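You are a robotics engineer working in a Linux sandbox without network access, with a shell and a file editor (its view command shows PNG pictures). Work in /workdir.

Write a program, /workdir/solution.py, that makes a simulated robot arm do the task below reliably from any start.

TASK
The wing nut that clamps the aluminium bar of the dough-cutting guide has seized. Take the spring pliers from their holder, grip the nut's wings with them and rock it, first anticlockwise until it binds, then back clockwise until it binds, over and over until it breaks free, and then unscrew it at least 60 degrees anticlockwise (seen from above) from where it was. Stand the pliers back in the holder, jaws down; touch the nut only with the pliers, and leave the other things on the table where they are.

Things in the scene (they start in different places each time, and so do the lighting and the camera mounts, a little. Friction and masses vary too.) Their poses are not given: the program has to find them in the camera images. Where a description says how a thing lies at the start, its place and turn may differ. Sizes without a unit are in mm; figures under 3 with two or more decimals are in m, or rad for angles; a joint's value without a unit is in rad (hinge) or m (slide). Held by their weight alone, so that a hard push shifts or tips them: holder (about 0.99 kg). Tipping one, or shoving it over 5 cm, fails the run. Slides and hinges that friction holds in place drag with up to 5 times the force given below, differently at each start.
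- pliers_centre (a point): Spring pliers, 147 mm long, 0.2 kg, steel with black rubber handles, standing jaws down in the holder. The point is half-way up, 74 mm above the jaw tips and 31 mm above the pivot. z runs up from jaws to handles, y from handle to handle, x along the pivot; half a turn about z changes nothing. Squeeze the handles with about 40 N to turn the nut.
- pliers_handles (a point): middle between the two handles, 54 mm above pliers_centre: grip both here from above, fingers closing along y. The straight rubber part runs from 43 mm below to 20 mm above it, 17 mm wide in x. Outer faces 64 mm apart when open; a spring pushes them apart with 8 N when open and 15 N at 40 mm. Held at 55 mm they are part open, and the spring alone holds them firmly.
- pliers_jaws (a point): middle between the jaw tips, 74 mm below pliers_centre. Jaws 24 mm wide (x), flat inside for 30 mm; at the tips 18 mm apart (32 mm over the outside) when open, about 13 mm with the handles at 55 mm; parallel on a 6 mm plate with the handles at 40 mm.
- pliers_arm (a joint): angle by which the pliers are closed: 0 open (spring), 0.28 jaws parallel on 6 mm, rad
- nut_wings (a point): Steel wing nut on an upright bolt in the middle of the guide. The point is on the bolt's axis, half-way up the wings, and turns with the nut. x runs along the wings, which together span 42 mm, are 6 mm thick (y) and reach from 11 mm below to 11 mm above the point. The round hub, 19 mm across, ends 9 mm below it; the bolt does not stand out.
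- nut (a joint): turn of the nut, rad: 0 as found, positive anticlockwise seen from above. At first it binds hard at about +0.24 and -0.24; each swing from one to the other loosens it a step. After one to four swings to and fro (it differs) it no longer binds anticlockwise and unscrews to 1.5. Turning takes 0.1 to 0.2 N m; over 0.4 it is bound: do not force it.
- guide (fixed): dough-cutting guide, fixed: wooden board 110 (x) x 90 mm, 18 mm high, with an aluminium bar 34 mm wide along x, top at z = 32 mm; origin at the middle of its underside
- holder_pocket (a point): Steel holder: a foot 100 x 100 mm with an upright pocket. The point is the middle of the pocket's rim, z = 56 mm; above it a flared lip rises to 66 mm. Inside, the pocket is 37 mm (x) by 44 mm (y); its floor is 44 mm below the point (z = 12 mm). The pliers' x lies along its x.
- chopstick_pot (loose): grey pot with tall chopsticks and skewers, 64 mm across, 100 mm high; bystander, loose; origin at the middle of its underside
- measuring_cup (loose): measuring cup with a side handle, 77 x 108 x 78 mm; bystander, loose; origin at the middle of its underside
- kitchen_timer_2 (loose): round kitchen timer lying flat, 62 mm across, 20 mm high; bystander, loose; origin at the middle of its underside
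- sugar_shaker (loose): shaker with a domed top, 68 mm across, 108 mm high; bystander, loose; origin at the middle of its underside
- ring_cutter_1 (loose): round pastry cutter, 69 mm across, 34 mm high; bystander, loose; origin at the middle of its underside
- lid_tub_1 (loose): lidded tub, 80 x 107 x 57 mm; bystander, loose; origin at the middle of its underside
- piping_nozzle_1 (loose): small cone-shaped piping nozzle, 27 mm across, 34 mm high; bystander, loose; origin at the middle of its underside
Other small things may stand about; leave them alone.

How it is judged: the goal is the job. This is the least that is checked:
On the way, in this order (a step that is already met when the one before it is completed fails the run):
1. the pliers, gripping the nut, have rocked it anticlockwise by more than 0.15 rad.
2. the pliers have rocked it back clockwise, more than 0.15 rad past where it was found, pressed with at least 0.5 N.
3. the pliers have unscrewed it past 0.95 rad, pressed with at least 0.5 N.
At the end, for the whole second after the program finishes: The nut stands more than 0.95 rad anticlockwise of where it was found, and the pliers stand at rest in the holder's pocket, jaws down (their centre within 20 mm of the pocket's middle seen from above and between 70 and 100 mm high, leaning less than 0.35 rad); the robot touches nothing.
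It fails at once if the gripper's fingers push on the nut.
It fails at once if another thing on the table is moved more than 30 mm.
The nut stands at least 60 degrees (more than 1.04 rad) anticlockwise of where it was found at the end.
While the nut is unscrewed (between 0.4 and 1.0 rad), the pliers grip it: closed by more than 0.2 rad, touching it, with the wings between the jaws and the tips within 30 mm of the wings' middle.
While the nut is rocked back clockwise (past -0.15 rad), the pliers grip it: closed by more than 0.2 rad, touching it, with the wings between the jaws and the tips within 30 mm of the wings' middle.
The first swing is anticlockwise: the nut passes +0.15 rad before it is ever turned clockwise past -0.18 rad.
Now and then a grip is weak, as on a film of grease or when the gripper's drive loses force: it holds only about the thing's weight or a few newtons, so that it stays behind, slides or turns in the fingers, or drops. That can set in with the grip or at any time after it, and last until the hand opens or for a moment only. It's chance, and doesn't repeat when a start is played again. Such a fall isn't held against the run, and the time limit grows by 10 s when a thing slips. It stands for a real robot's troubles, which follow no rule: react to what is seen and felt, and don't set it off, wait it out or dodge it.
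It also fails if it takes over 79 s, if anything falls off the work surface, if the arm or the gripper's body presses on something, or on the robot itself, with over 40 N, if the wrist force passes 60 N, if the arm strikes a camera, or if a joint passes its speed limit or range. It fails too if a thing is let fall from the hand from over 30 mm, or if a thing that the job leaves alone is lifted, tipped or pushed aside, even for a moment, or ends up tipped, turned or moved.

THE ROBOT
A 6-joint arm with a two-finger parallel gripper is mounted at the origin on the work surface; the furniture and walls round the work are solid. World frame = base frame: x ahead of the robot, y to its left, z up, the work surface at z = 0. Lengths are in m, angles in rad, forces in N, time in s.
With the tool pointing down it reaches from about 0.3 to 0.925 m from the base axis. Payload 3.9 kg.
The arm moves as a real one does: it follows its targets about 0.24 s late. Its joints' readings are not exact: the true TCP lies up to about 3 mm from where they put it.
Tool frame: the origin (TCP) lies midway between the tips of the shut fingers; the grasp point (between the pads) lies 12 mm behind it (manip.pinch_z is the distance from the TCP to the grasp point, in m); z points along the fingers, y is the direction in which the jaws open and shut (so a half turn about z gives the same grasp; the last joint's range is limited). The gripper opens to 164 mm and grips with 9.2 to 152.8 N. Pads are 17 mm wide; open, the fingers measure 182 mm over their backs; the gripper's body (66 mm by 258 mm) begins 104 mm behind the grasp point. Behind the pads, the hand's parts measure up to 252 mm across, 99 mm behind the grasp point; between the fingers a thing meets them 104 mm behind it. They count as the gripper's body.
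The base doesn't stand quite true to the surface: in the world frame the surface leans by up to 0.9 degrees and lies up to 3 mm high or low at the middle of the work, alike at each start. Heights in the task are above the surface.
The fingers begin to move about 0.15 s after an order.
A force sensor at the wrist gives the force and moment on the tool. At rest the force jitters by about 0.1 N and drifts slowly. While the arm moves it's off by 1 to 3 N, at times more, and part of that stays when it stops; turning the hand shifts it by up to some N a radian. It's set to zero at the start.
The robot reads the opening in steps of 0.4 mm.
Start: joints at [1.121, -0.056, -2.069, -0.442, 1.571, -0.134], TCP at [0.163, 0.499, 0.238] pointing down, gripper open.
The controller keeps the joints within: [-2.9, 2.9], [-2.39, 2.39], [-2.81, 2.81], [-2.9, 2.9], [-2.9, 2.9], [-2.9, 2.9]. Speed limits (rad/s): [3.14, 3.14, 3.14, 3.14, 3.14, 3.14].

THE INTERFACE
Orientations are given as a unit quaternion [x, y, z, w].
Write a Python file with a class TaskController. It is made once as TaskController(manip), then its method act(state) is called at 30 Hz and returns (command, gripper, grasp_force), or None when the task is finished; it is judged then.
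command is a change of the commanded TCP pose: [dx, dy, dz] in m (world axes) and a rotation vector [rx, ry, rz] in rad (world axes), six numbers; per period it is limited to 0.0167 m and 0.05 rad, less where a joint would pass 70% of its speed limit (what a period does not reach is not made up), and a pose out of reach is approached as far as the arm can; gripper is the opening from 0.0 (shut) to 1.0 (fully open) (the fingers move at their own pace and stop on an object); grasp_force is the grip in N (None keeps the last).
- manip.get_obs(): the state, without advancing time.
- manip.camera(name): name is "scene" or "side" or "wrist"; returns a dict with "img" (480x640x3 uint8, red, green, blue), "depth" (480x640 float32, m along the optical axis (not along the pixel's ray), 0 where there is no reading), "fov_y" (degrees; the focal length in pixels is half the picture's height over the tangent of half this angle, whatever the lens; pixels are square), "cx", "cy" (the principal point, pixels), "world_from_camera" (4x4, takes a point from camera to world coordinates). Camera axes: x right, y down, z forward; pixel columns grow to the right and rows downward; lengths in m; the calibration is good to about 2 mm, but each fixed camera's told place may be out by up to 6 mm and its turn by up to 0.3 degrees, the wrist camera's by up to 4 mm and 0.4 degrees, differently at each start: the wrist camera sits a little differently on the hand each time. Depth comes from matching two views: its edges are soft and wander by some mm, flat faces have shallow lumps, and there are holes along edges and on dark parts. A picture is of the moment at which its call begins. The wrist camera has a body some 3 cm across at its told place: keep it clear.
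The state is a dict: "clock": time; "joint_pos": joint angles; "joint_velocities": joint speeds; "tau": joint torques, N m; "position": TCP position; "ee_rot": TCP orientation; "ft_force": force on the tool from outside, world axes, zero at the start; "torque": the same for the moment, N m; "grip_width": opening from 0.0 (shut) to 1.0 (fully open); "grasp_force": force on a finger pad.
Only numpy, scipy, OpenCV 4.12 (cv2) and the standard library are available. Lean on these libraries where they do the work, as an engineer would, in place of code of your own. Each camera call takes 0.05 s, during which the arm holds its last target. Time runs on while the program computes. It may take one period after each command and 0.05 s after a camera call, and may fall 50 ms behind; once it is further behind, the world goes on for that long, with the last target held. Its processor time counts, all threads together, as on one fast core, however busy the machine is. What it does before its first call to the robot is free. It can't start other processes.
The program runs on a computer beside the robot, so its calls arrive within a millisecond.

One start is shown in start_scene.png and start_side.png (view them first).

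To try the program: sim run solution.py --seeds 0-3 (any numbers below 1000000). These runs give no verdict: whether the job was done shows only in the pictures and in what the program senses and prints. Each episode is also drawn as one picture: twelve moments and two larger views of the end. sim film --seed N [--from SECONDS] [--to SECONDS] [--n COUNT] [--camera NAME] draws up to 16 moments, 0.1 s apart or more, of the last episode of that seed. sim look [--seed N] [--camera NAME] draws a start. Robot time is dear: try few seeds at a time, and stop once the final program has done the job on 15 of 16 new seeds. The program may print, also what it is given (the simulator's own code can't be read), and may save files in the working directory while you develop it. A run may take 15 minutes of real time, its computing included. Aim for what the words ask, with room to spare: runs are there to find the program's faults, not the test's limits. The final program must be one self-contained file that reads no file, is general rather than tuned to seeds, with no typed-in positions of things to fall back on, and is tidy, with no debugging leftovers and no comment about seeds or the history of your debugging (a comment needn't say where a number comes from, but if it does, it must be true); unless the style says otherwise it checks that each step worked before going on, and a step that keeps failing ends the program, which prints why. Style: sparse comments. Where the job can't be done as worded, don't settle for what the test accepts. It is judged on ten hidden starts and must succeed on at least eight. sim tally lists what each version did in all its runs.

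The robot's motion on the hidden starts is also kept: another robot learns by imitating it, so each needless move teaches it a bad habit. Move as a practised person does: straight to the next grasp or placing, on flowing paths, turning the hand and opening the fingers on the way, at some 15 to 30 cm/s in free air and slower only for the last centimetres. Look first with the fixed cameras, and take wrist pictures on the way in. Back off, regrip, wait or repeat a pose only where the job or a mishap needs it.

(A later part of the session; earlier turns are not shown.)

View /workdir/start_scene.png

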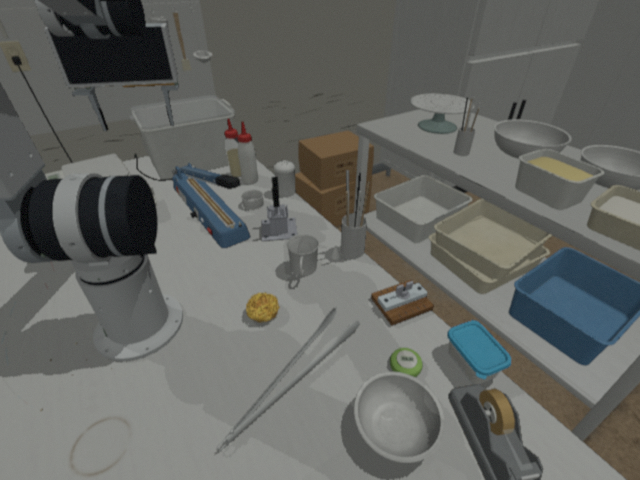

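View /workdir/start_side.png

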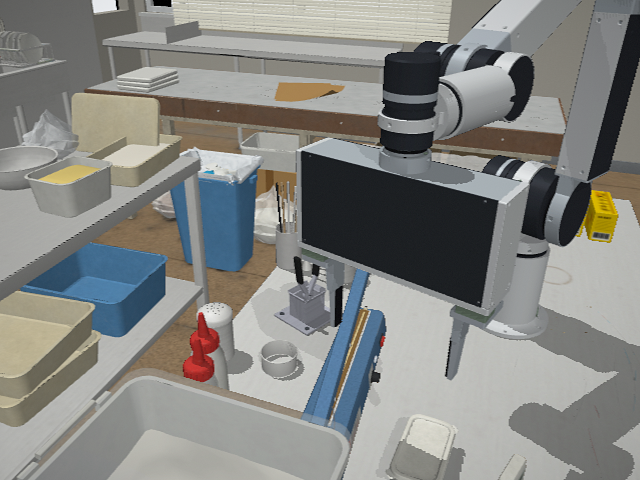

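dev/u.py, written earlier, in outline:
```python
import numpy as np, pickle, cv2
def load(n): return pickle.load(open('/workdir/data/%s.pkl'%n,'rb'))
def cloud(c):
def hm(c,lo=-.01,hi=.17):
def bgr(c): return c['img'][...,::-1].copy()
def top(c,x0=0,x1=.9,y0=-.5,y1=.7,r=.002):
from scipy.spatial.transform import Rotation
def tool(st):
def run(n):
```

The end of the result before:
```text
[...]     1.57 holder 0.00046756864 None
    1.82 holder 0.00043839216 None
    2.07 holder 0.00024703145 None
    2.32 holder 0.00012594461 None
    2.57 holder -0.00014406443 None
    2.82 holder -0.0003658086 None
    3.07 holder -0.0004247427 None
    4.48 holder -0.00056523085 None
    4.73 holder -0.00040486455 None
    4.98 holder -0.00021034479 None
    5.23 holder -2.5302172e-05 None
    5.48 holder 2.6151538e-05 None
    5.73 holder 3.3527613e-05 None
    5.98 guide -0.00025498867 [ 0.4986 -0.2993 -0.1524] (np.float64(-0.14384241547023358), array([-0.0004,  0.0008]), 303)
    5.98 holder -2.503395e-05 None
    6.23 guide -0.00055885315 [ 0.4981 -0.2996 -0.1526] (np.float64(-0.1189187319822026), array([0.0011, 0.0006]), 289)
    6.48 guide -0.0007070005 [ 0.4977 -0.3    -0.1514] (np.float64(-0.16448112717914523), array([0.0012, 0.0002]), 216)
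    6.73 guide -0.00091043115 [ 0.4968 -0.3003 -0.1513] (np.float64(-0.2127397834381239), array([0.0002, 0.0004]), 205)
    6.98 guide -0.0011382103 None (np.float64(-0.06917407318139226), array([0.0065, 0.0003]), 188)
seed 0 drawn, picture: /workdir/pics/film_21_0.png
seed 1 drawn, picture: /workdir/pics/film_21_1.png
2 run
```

```bash
cd /workdir/dev; python3 -c "
from u import *
trace(0,4.0,6.5,4); trace(0,8.8,13,2); print(); trace(1,2.8,4.8,4); trace(1,8,14,3)
rows=[]
for n in (0,1):
  C,S=run(n); print([(round(c[1]['clock'],1),c[0][:2]) for c in C], max(s[3] for s in S[1:]))
  W=[c for c in C if c[0]=='wrist']
  ts=[(4.4,5.3,7.6,9.3,10.3,11.4),(2.0,3.3,6.3,8.2,9.1,10.3)][n]
  sel=[min(W,key=lambda c:abs(c[1]['clock']-t)) for t in ts]
  z=lambda im:cv2.resize(im[130:330,240:440],None,fx=1.6,fy=1.6,interpolation=cv2.INTER_CUBIC)
  rows.append(np.hstack([z(bgr(c[2])) for c in sel]))
  rows.append(np.hstack([z(hm(dict(c[2],world_from_camera=np.diag([1,-1,-1,1])@np.linalg.inv(tool(c[1]))@c[2]['world_from_camera']),-.15,.03)) for c in sel]))
cv2.imwrite('../pics/d.png',np.vstack(rows))
"
```

View /workdir/pics/d.png

View /workdir/pics/film_21_1.png

```text
4.10 c 483.1 -253.7 142.7 -0.573 p 483.2 -252.9 164.3 -0.571 F 0.9 -2.1 -1.0 T -0.08 -0.02 -0.02 w 90 89.9 g 0.0
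4.23 c 483.1 -253.8 133.4 -0.574 p 483.3 -253.3 153.8 -0.571 F 0.7 -2.3 0.5 T -0.08 -0.02 -0.02 w 90 89.9 g 0.0
4.42 c 483.1 -253.8 129.6 -0.574 p 483.2 -253.4 140.4 -0.573 F -0.1 -0.9 -0.4 T -0.05 0.00 -0.01 w 90 89.9 g 0.0
4.55 c 483.1 -253.8 129.6 -0.574 p 483.2 -253.3 134.1 -0.573 F 1.0 -0.8 -0.8 T -0.06 -0.00 -0.01 w 90 89.9 g 0.0
4.68 c 483.1 -253.8 129.6 -0.574 p 483.2 -253.4 131.4 -0.574 F 0.1 -1.8 -0.0 T -0.05 -0.00 -0.01 w 57 89.9 g 0.0
4.87 c 483.1 -253.8 129.6 -0.574 p 483.3 -253.4 130.4 -0.574 F 0.5 -1.6 -0.1 T -0.07 -0.01 -0.02 w 57 89.9 g 0.0
5.00 c 483.1 -253.8 129.6 -0.574 p 483.3 -253.4 130.2 -0.574 F 0.4 -1.4 -0.2 T -0.07 -0.00 0.00 w 57 78.4 g 0.0
5.13 c 483.1 -253.8 129.6 -0.574 p 484.2 -254.0 131.0 -0.574 F -0.2 -1.4 16.9 T 0.12 0.00 -0.02 w 57 60.9 g 12.0
5.27 c 483.1 -253.8 129.6 -0.574 p 484.8 -254.4 131.6 -0.574 F -0.1 -1.0 20.2 T 0.19 0.10 -0.01 w 57 57.7 g 13.2
5.40 c 483.1 -253.8 130.5 -0.574 p 484.8 -254.4 131.7 -0.574 F -0.3 -0.7 20.1 T 0.17 0.14 -0.02 w 57 57.3 g 13.3
5.58 c 483.1 -253.8 142.7 -0.572 p 484.7 -254.4 131.8 -0.574 F 0.1 -1.2 14.1 T 0.10 0.06 -0.02 w 57 57.3 g 12.1
5.77 c 483.1 -253.8 173.3 -0.559 p 482.0 -252.4 136.3 -0.574 F 0.5 -1.5 -3.0 T 0.02 0.10 -0.01 w 57 57.3 g 9.0
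5.90 c 482.8 -253.4 208.9 -0.526 p 482.5 -252.8 151.0 -0.569 F 0.3 -2.9 -3.2 T -0.07 0.02 -0.01 w 57 57.3 g 9.0
6.08 c 471.9 -235.0 244.2 -0.466 p 483.2 -253.4 185.7 -0.546 F 1.4 -0.9 -4.6 T -0.14 -0.12 -0.02 w 57 57.3 g 9.0
6.27 c 450.2 -198.6 250.0 -0.389 p 476.8 -242.9 225.4 -0.496 F -0.6 -2.4 0.2 T -0.08 -0.04 -0.01 w 57 57.3 g 9.0
6.40 c 431.8 -167.7 250.0 -0.314 p 466.3 -224.4 242.5 -0.448 F 1.3 -2.6 -1.3 T -0.25 -0.16 -0.03 w 57 57.3 g 9.0
8.85 c 491.5 191.6 196.5 0.334 p 491.7 191.7 198.0 0.334 F 0.5 -0.2 -2.6 T -0.02 -0.02 0.01 w 57 57.3 g 9.0
8.92 c 491.5 191.6 195.6 0.334 p 491.7 191.8 197.6 0.334 F 0.5 -0.4 -2.2 T -0.03 -0.02 -0.01 w 57 57.3 g 9.0
9.08 c 491.5 191.6 191.2 0.334 p 491.7 191.9 197.2 0.334 F 0.1 -0.8 -2.1 T -0.04 0.02 -0.01 w 57 57.3 g 9.0
9.15 c 491.5 191.6 186.6 0.334 p 491.8 192.0 196.9 0.334 F 0.6 -0.6 -1.5 T -0.03 -0.01 -0.01 w 57 57.3 g 9.0
9.22 c 491.6 191.6 181.9 0.334 p 491.8 192.0 195.6 0.334 F 0.3 -1.1 -1.7 T -0.04 -0.02 -0.00 w 57 57.3 g 9.0
9.28 c 491.6 191.5 177.2 0.334 p 491.9 192.0 193.0 0.334 F 0.8 -0.7 -1.5 T -0.02 -0.03 -0.02 w 57 57.3 g 9.0
9.35 c 491.6 191.5 172.6 0.334 p 491.8 192.0 189.5 0.334 F 1.2 -0.5 -2.2 T -0.03 -0.03 -0.01 w 57 57.3 g 9.0
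9.42 c 491.6 191.5 169.0 0.334 p 491.8 192.0 185.4 0.334 F 0.5 -0.8 -1.7 T -0.05 -0.02 -0.01 w 57 57.3 g 9.0
9.48 c 491.6 191.5 167.3 0.334 p 491.8 192.0 181.2 0.334 F 0.7 -0.6 -2.0 T -0.02 -0.04 -0.01 w 57 57.3 g 9.0
9.55 c 491.6 191.5 167.3 0.334 p 491.7 192.0 176.9 0.334 F 0.6 -0.5 -2.9 T -0.03 -0.01 -0.01 w 57 57.3 g 9.0
9.62 c 491.6 191.5 167.3 0.334 p 491.6 191.9 173.4 0.334 F 1.5 -0.6 -2.6 T -0.03 -0.01 -0.01 w 57 57.3 g 9.0
9.68 c 491.6 191.5 167.3 0.334 p 491.6 191.9 171.0 0.334 F 0.8 -0.9 -2.6 T -0.04 -0.01 -0.00 w 57 57.3 g 9.0
9.75 c 491.6 191.5 167.3 0.334 p 491.7 192.0 169.6 0.334 F 0.5 -0.9 -2.6 T -0.03 -0.03 -0.00 w 57 57.3 g 9.0
9.82 c 491.6 191.5 167.3 0.334 p 491.7 192.0 168.8 0.334 F 0.8 -0.6 -2.5 T -0.02 -0.03 -0.01 w 57 57.3 g 9.0
9.88 c 491.6 191.5 167.3 0.334 p 491.8 192.0 168.4 0.334 F 0.6 -0.8 -2.2 T -0.03 -0.03 0.01 w 57 57.3 g 9.0
10.05 c 491.6 191.5 167.3 0.334 p 491.8 192.0 168.0 0.334 F 0.4 -0.7 -2.1 T -0.02 -0.02 0.00 w 30 57.3 g 9.0
10.12 c 491.6 191.5 167.3 0.334 p 491.8 192.0 168.0 0.334 F 0.7 -0.7 -1.9 T -0.02 -0.02 -0.01 w 30 57.3 g 9.0
10.18 c 491.6 191.5 167.3 0.334 p 491.8 192.0 167.9 0.334 F 0.7 -0.6 -2.1 T -0.02 -0.03 -0.01 w 30 56.5 g 9.1
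10.25 c 491.6 191.5 167.3 0.334 p 491.8 192.0 167.9 0.334 F 0.4 -0.6 -1.8 T -0.07 -0.04 -0.01 w 30 50.1 g 10.9
10.32 c 491.6 191.5 167.3 0.334 p 491.9 191.6 167.9 0.334 F 1.0 -3.4 -0.5 T -0.80 -0.23 -0.17 w 30 41.0 g 16.2
10.38 c 491.6 191.5 167.3 0.334 p 492.2 191.6 168.1 0.334 F 1.4 -2.1 0.5 T -0.59 -0.27 -0.19 w 30 37.4 g 40.0
10.45 c 491.6 191.5 167.3 0.334 p 492.2 191.6 168.1 0.334 F 1.0 -2.1 0.9 T -0.61 -0.22 -0.19 w 30 37.4 g 39.9
10.52 c 491.6 191.5 167.3 0.334 p 492.2 191.6 168.1 0.334 F 0.9 -2.1 1.0 T -0.62 -0.22 -0.20 w 30 37.4 g 39.9
10.58 c 491.6 191.5 167.3 0.334 p 492.2 191.6 168.1 0.334 F 1.0 -2.2 0.9 T -0.60 -0.21 -0.18 w 30 37.4 g 39.9
10.65 c 491.6 191.5 167.3 0.334 p 492.2 191.6 168.1 0.334 F 1.0 -2.1 1.1 T -0.60 -0.23 -0.18 w 30 37.4 g 39.9
10.72 c 491.6 191.5 167.3 0.334 p 492.2 191.6 168.1 0.334 F 1.0 -2.1 1.0 T -0.60 -0.21 -0.19 w 30 37.4 g 39.9
10.78 c 491.6 191.5 167.3 0.334 p 492.2 191.6 168.1 0.334 F 0.9 -2.3 1.4 T -0.60 -0.22 -0.18 w 30 37.4 g 39.9
10.85 c 491.6 191.5 167.3 0.334 p 492.2 191.6 168.1 0.334 F 1.0 -2.1 2.0 T -0.61 -0.23 -0.18 w 30 37.4 g 39.9
10.92 c 491.6 191.5 167.3 0.341 p 492.1 191.5 168.1 0.334 F 1.2 -2.1 2.8 T -0.60 -0.25 -0.18 w 30 37.4 g 39.9
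11.08 c 491.6 191.5 167.3 0.354 p 492.1 191.6 168.0 0.334 F 1.2 -2.2 3.9 T -0.59 -0.27 -0.19 w 30 37.4 g 39.9
11.15 c 491.6 191.5 167.3 0.368 p 492.1 191.6 168.1 0.335 F 1.0 -2.0 4.3 T -0.59 -0.29 -0.19 w 30 37.4 g 39.9
11.22 c 491.6 191.5 167.3 0.381 p 492.1 191.6 168.1 0.341 F 0.7 -1.8 4.2 T -0.60 -0.28 -0.19 w 30 37.4 g 39.9
11.28 c 491.6 191.5 167.3 0.394 p 492.1 191.6 168.0 0.349 F 0.8 -2.2 5.0 T -0.59 -0.29 -0.19 w 30 37.4 g 39.9
11.35 c 491.6 191.5 167.3 0.408 p 492.1 191.6 168.0 0.360 F 0.8 -2.0 5.1 T -0.57 -0.29 -0.19 w 30 37.4 g 39.9
11.42 c 491.6 191.5 167.3 0.421 p 492.1 191.6 168.0 0.371 F 1.2 -2.5 4.7 T -0.58 -0.29 -0.19 w 30 37.4 g 39.9
11.48 c 491.6 191.5 167.3 0.434 p 492.1 191.6 168.0 0.384 F 1.2 -1.9 4.5 T -0.58 -0.29 -0.19 w 30 37.4 g 39.9
11.55 c 491.6 191.5 167.3 0.448 p 492.1 191.6 168.1 0.396 F 1.3 -1.8 5.1 T -0.56 -0.29 -0.19 w 30 37.4 g 39.9
11.62 c 491.6 191.5 167.3 0.461 p 492.1 191.6 168.0 0.409 F 0.9 -2.1 5.4 T -0.55 -0.30 -0.20 w 30 37.4 g 39.9
11.68 c 491.6 191.5 167.3 0.474 p 492.1 191.5 168.1 0.422 F 1.3 -2.3 5.7 T -0.56 -0.29 -0.18 w 30 37.4 g 39.9
11.75 c 491.6 191.5 167.3 0.488 p 492.1 191.6 168.1 0.436 F 1.5 -2.6 5.3 T -0.56 -0.30 -0.18 w 30 37.4 g 39.9
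11.82 c 491.6 191.5 167.3 0.501 p 492.1 191.5 168.0 0.449 F 1.1 -2.1 5.1 T -0.53 -0.31 -0.19 w 30 37.4 g 39.9
11.88 c 491.6 191.5 167.3 0.514 p 492.1 191.6 168.0 0.462 F 1.2 -2.3 4.9 T -0.54 -0.30 -0.19 w 30 37.4 g 39.9
11.95 c 491.6 191.5 167.3 0.528 p 492.1 191.6 168.0 0.476 F 2.1 -2.1 4.9 T -0.53 -0.31 -0.19 w 30 37.4 g 39.9
12.02 c 491.6 191.5 167.3 0.541 p 492.1 191.6 168.1 0.489 F 1.2 -2.4 4.7 T -0.54 -0.28 -0.19 w 30 37.4 g 39.9
12.08 c 491.6 191.5 167.3 0.554 p 492.1 191.6 168.0 0.502 F 1.4 -1.7 5.2 T -0.52 -0.29 -0.18 w 30 37.4 g 39.9
12.15 c 491.6 191.5 167.3 0.568 p 492.1 191.6 168.0 0.515 F 1.7 -1.9 5.1 T -0.53 -0.29 -0.19 w 30 37.4 g 39.9
12.22 c 491.6 191.5 167.3 0.581 p 492.1 191.6 168.1 0.529 F 0.9 -1.8 5.4 T -0.51 -0.26 -0.20 w 30 37.4 g 39.9
12.28 c 491.6 191.5 167.3 0.594 p 492.1 191.6 168.0 0.542 F 0.7 -1.4 5.2 T -0.48 -0.24 -0.27 w 30 37.4 g 39.9

2.93 c 460.0 76.0 144.7 -0.143 p 460.0 76.4 166.7 -0.141 F -1.4 0.2 -0.3 T -0.02 0.01 0.00 w 90 89.9 g 0.0
3.07 c 460.0 76.0 135.4 -0.143 p 460.2 76.2 155.9 -0.142 F -1.4 0.2 -0.0 T -0.01 0.01 0.00 w 90 89.9 g 0.0
3.25 c 460.0 76.0 131.0 -0.143 p 462.5 76.9 145.7 -0.142 F -0.2 0.3 -1.1 T -0.12 0.03 0.01 w 90 89.9 g 0.0
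3.38 c 460.0 76.0 131.0 -0.143 p 460.0 76.2 136.5 -0.143 F -1.0 -0.3 -0.6 T -0.02 0.00 -0.01 w 90 89.9 g 0.0
3.52 c 460.0 76.0 131.0 -0.143 p 460.1 76.2 133.3 -0.143 F -1.1 0.5 -0.3 T -0.02 0.01 0.00 w 57 89.9 g 0.0
3.70 c 460.0 76.0 131.0 -0.143 p 460.2 76.2 131.9 -0.143 F -0.7 0.3 -0.5 T -0.02 0.01 0.00 w 57 89.9 g 0.0
3.83 c 460.0 76.0 131.0 -0.143 p 460.2 76.1 131.7 -0.143 F -0.8 0.5 -0.4 T 0.03 0.01 -0.00 w 57 78.4 g 0.0
3.97 c 460.0 76.0 131.0 -0.143 p 461.1 76.0 132.3 -0.144 F -0.9 0.6 14.7 T -0.05 0.10 -0.02 w 57 60.9 g 11.3
4.10 c 460.0 76.0 131.0 -0.143 p 461.7 76.0 132.7 -0.144 F -1.6 0.0 17.1 T -0.27 0.22 -0.03 w 57 57.7 g 12.5
4.23 c 460.0 76.0 131.9 -0.143 p 461.7 76.0 132.7 -0.143 F -1.5 -0.3 17.5 T -0.27 0.24 -0.02 w 57 57.3 g 12.6
4.42 c 460.0 76.0 144.1 -0.143 p 461.6 75.9 132.8 -0.144 F -0.8 -0.5 12.0 T -0.31 0.15 -0.02 w 57 57.3 g 11.7
4.60 c 460.0 76.0 174.7 -0.144 p 458.8 75.9 138.0 -0.144 F -0.4 -0.2 -2.1 T -0.02 0.03 -0.01 w 57 57.3 g 9.3
4.73 c 459.6 75.6 210.3 -0.145 p 459.4 75.9 152.5 -0.144 F -0.2 0.3 -3.2 T -0.03 -0.02 0.00 w 57 57.3 g 9.3
8.00 c 496.8 -300.3 167.8 -0.174 p 497.6 -300.3 183.7 -0.174 F -3.5 2.9 19.0 T 0.62 0.52 0.03 w 57 57.3 g 12.4
8.10 c 496.8 -300.3 167.1 -0.174 p 500.1 -302.2 181.2 -0.174 F -2.2 1.1 24.3 T 0.28 0.30 0.03 w 57 57.3 g 13.0
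8.20 c 496.8 -300.3 167.1 -0.174 p 500.1 -302.3 176.7 -0.174 F -2.1 2.1 23.2 T 0.30 0.36 0.01 w 57 57.3 g 13.2
8.30 c 496.8 -300.3 167.1 -0.174 p 496.9 -300.4 169.9 -0.174 F -2.5 -1.4 -3.2 T -0.95 0.26 -0.03 w 57 57.3 g 9.6
8.40 c 496.8 -300.3 167.1 -0.174 p 496.7 -300.3 168.3 -0.174 F -1.0 -2.4 -1.4 T -0.99 0.16 -0.04 w 57 57.3 g 9.5
8.50 c 496.8 -300.3 167.1 -0.174 p 496.8 -300.4 168.0 -0.174 F -1.1 -2.3 -1.5 T -0.99 0.16 -0.05 w 30 57.3 g 9.5
8.70 c 496.8 -300.3 167.1 -0.174 p 496.7 -300.4 167.7 -0.174 F -1.4 -2.4 -1.4 T -1.03 0.17 -0.03 w 30 57.3 g 9.6
8.80 c 496.8 -300.3 167.1 -0.174 p 496.7 -300.4 167.7 -0.174 F -1.6 -3.1 -1.6 T -1.27 0.24 -0.04 w 30 54.1 g 10.6
8.90 c 496.8 -300.3 167.1 -0.174 p 496.8 -300.5 167.8 -0.174 F -1.8 -3.6 1.8 T -1.50 0.30 -0.25 w 30 41.4 g 20.6
9.00 c 496.8 -300.3 167.1 -0.174 p 496.9 -300.6 167.9 -0.174 F -1.7 -4.6 1.4 T -1.83 0.28 -0.19 w 30 37.8 g 39.4
9.10 c 496.8 -300.3 167.1 -0.174 p 496.9 -300.6 167.9 -0.174 F -1.8 -4.5 1.3 T -1.82 0.28 -0.18 w 30 37.8 g 39.4
9.20 c 496.8 -300.3 167.1 -0.174 p 496.9 -300.6 167.9 -0.174 F -1.7 -4.5 1.3 T -1.82 0.28 -0.18 w 30 37.8 g 39.4
9.30 c 496.8 -300.3 167.1 -0.174 p 497.0 -300.6 167.9 -0.174 F -1.7 -4.6 1.4 T -1.89 0.31 -0.17 w 30 37.8 g 39.4
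9.40 c 496.8 -300.3 167.1 -0.174 p 497.0 -300.5 167.9 -0.174 F -1.8 -4.7 1.3 T -1.89 0.31 -0.17 w 30 37.8 g 39.4
9.50 c 496.8 -300.3 167.1 -0.167 p 497.0 -300.6 167.9 -0.174 F -1.8 -4.6 1.3 T -1.90 0.31 -0.18 w 30 37.8 g 39.4
9.70 c 496.8 -300.3 167.1 -0.147 p 497.0 -300.6 167.9 -0.174 F -1.9 -4.6 1.4 T -1.89 0.31 -0.18 w 30 37.8 g 39.4
9.80 c 496.8 -300.3 167.1 -0.127 p 497.0 -300.6 167.9 -0.168 F -2.2 -5.1 1.9 T -1.91 0.30 -0.19 w 30 37.8 g 39.4
9.90 c 496.8 -300.3 167.1 -0.107 p 497.0 -300.5 167.9 -0.155 F -2.0 -4.9 1.2 T -1.93 0.28 -0.20 w 30 37.8 g 39.4
10.00 c 496.8 -300.3 167.1 -0.087 p 496.9 -300.6 167.9 -0.138 F -1.3 -4.8 1.0 T -1.93 0.26 -0.28 w 30 37.8 g 39.3
10.15 c 496.8 -300.3 167.1 -0.094 p 497.0 -300.5 167.9 -0.110 F -1.0 -5.3 1.9 T -2.02 0.21 -0.19 w 30 37.8 g 39.4
10.25 c 496.8 -300.3 167.1 -0.114 p 497.0 -300.5 167.9 -0.097 F -1.1 -5.4 1.1 T -2.05 0.20 -0.18 w 30 37.8 g 39.4
10.35 c 496.8 -300.3 167.1 -0.134 p 497.0 -300.5 167.9 -0.097 F -1.2 -5.6 1.3 T -2.05 0.20 -0.14 w 30 37.8 g 39.4
10.45 c 496.8 -300.3 167.1 -0.154 p 497.0 -300.5 167.9 -0.107 F -1.1 -5.0 1.9 T -2.02 0.19 0.15 w 30 37.8 g 39.8
10.55 c 496.8 -300.3 167.1 -0.174 p 497.0 -300.5 167.9 -0.123 F -1.3 -5.2 1.1 T -1.99 0.23 0.18 w 30 37.8 g 39.8
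10.65 c 496.8 -300.3 167.1 -0.194 p 496.9 -300.6 167.9 -0.142 F -1.3 -5.0 1.2 T -1.97 0.26 0.17 w 30 37.8 g 39.8
10.75 c 496.8 -300.3 167.1 -0.214 p 497.0 -300.6 167.9 -0.161 F -1.4 -4.9 1.3 T -1.93 0.30 0.16 w 30 37.8 g 39.8
10.85 c 496.8 -300.3 167.1 -0.234 p 497.0 -300.5 167.9 -0.180 F -1.9 -4.2 1.9 T -1.92 0.33 0.17 w 30 37.8 g 39.8
10.95 c 496.8 -300.3 167.1 -0.254 p 497.0 -300.6 167.9 -0.200 F -1.6 -4.4 1.9 T -1.89 0.36 0.16 w 30 37.8 g 39.8
11.05 c 496.8 -300.3 167.1 -0.274 p 497.0 -300.5 167.9 -0.220 F -2.1 -4.4 2.0 T -1.86 0.38 0.17 w 30 37.8 g 39.8
11.15 c 496.8 -300.3 167.1 -0.294 p 497.0 -300.5 167.9 -0.240 F -1.7 -4.8 1.3 T -1.84 0.41 0.17 w 30 37.8 g 39.8
11.25 c 496.8 -300.3 167.1 -0.314 p 496.9 -300.5 167.9 -0.261 F -1.9 -4.7 2.8 T -1.85 0.45 0.15 w 30 37.8 g 39.8
11.35 c 496.8 -300.3 167.1 -0.334 p 497.0 -300.5 167.9 -0.281 F -1.8 -4.1 2.6 T -1.82 0.48 0.16 w 30 37.8 g 39.8
11.45 c 496.8 -300.3 167.1 -0.354 p 496.9 -300.5 167.9 -0.301 F -2.1 -4.9 3.3 T -1.83 0.51 0.16 w 30 37.8 g 39.8
11.55 c 496.8 -300.3 167.1 -0.374 p 496.9 -300.5 167.9 -0.321 F -2.2 -4.6 3.8 T -1.82 0.55 0.17 w 30 37.8 g 39.8
11.65 c 496.8 -300.3 167.1 -0.394 p 497.0 -300.5 167.9 -0.341 F -2.5 -4.9 3.7 T -1.82 0.58 0.15 w 30 37.8 g 39.8
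11.75 c 496.8 -300.3 167.1 -0.414 p 497.0 -300.5 167.8 -0.361 F -2.4 -4.4 3.9 T -1.79 0.61 0.16 w 30 37.8 g 39.8
11.85 c 496.8 -300.3 167.1 -0.434 p 497.0 -300.4 167.9 -0.381 F -2.9 -4.8 5.0 T -1.78 0.64 0.15 w 30 37.8 g 39.9
11.95 c 496.8 -300.3 167.1 -0.454 p 496.9 -300.4 167.8 -0.402 F -2.4 -4.6 4.9 T -1.77 0.67 0.17 w 30 37.8 g 39.9
12.05 c 496.8 -300.3 167.1 -0.474 p 497.0 -300.4 167.9 -0.422 F -2.4 -4.6 5.4 T -1.76 0.71 0.15 w 30 37.8 g 39.9
12.15 c 496.8 -300.3 167.1 -0.494 p 497.0 -300.4 167.9 -0.442 F -2.8 -4.2 5.2 T -1.75 0.75 0.22 w 30 37.8 g 39.9
12.25 c 496.8 -300.3 167.1 -0.514 p 497.0 -300.4 167.9 -0.461 F -3.0 -3.9 5.5 T -1.73 0.77 0.33 w 30 37.8 g 40.1
12.40 c 496.8 -300.3 167.1 -0.494 p 496.9 -300.3 167.7 -0.491 F -3.3 -4.3 5.0 T -1.66 0.88 0.15 w 30 37.8 g 39.8
12.50 c 496.8 -300.3 167.1 -0.474 p 496.8 -300.3 167.7 -0.499 F -3.6 -3.7 5.1 T -1.67 0.90 0.17 w 30 37.8 g 39.9
12.60 c 496.8 -300.3 167.1 -0.454 p 496.9 -300.3 167.7 -0.496 F -3.7 -3.7 5.2 T -1.68 0.92 0.07 w 30 37.8 g 39.7
12.70 c 496.8 -300.3 167.1 -0.434 p 496.9 -300.3 167.8 -0.483 F -3.8 -3.9 5.4 T -1.72 0.93 -0.18 w 30 37.8 g 39.4
12.80 c 496.8 -300.3 167.1 -0.414 p 496.9 -300.3 167.7 -0.466 F -3.6 -4.2 4.6 T -1.76 0.91 -0.20 w 30 37.8 g 39.4
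12.90 c 496.8 -300.3 167.1 -0.394 p 496.8 -300.3 167.7 -0.448 F -2.5 -4.0 4.4 T -1.79 0.90 -0.21 w 30 37.8 g 39.4
13.00 c 496.8 -300.3 167.1 -0.374 p 496.9 -300.3 167.7 -0.428 F -3.1 -5.2 4.7 T -1.84 0.85 -0.30 w 30 37.8 g 39.3
13.15 c 496.8 -300.3 167.1 -0.380 p 496.7 -300.2 167.6 -0.398 F -2.1 -5.1 1.7 T -2.11 0.49 -0.19 w 30 37.8 g 39.5
13.25 c 496.8 -300.3 167.1 -0.400 p 496.8 -300.2 167.6 -0.385 F -1.7 -4.9 1.5 T -2.12 0.49 -0.17 w 30 37.8 g 39.5
13.35 c 496.8 -300.3 167.1 -0.420 p 496.8 -300.2 167.6 -0.385 F -1.7 -5.2 1.4 T -2.12 0.48 -0.15 w 30 37.8 g 39.5
13.45 c 496.8 -300.3 167.1 -0.440 p 496.7 -300.2 167.6 -0.396 F -2.1 -5.3 1.4 T -2.04 0.50 0.14 w 30 37.8 g 39.8
13.55 c 496.8 -300.3 167.1 -0.460 p 496.7 -300.2 167.6 -0.412 F -1.9 -4.7 1.3 T -2.00 0.52 0.17 w 30 37.8 g 39.9
13.65 c 496.8 -300.3 167.1 -0.480 p 496.8 -300.2 167.6 -0.430 F -1.7 -4.8 0.8 T -1.95 0.54 0.17 w 30 37.8 g 39.9
13.75 c 496.8 -300.3 167.1 -0.500 p 496.8 -300.2 167.6 -0.449 F -1.9 -4.7 1.3 T -1.92 0.58 0.25 w 30 37.8 g 40.0
[(0.0, 'sc'), (0.1, 'wr'), (1.5, 'wr'), (2.5, 'wr'), (2.8, 'wr'), (3.0, 'wr'), (3.3, 'wr'), (3.5, 'wr'), (3.8, 'wr'), (4.0, 'wr'), (4.3, 'wr'), (4.7, 'wr'), (5.4, 'wr'), (5.7, 'wr'), (5.9, 'wr'), (6.2, 'wr'), (6.4, 'wr'), (6.7, 'wr'), (6.9, 'wr'), (7.2, 'wr'), (7.4, 'wr'), (7.7, 'wr'), (7.9, 'wr'), (8.2, 'wr'), (8.4, 'wr'), (8.9, 'wr'), (9.0, 'si'), (9.9, 'wr'), (10.0, 'si'), (10.9, 'wr'), (11.0, 'si')] 0.026461867999999944
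[(0.0, 'sc'), (0.1, 'wr'), (1.6, 'wr'), (1.8, 'wr'), (2.1, 'wr'), (2.3, 'wr'), (2.6, 'wr'), (2.8, 'wr'), (3.1, 'wr'), (3.5, 'wr'), (4.2, 'wr'), (4.5, 'wr'), (4.7, 'wr'), (5.0, 'wr'), (5.2, 'wr'), (5.5, 'wr'), (5.7, 'wr'), (6.0, 'wr'), (6.2, 'wr'), (6.5, 'wr'), (6.7, 'wr'), (7.0, 'wr'), (7.5, 'wr'), (7.5, 'si'), (8.5, 'wr'), (8.6, 'si'), (9.5, 'wr'), (9.6, 'si'), (10.1, 'wr'), (12.3, 'wr'), (13.1, 'wr')] 0.024807248000000004
```

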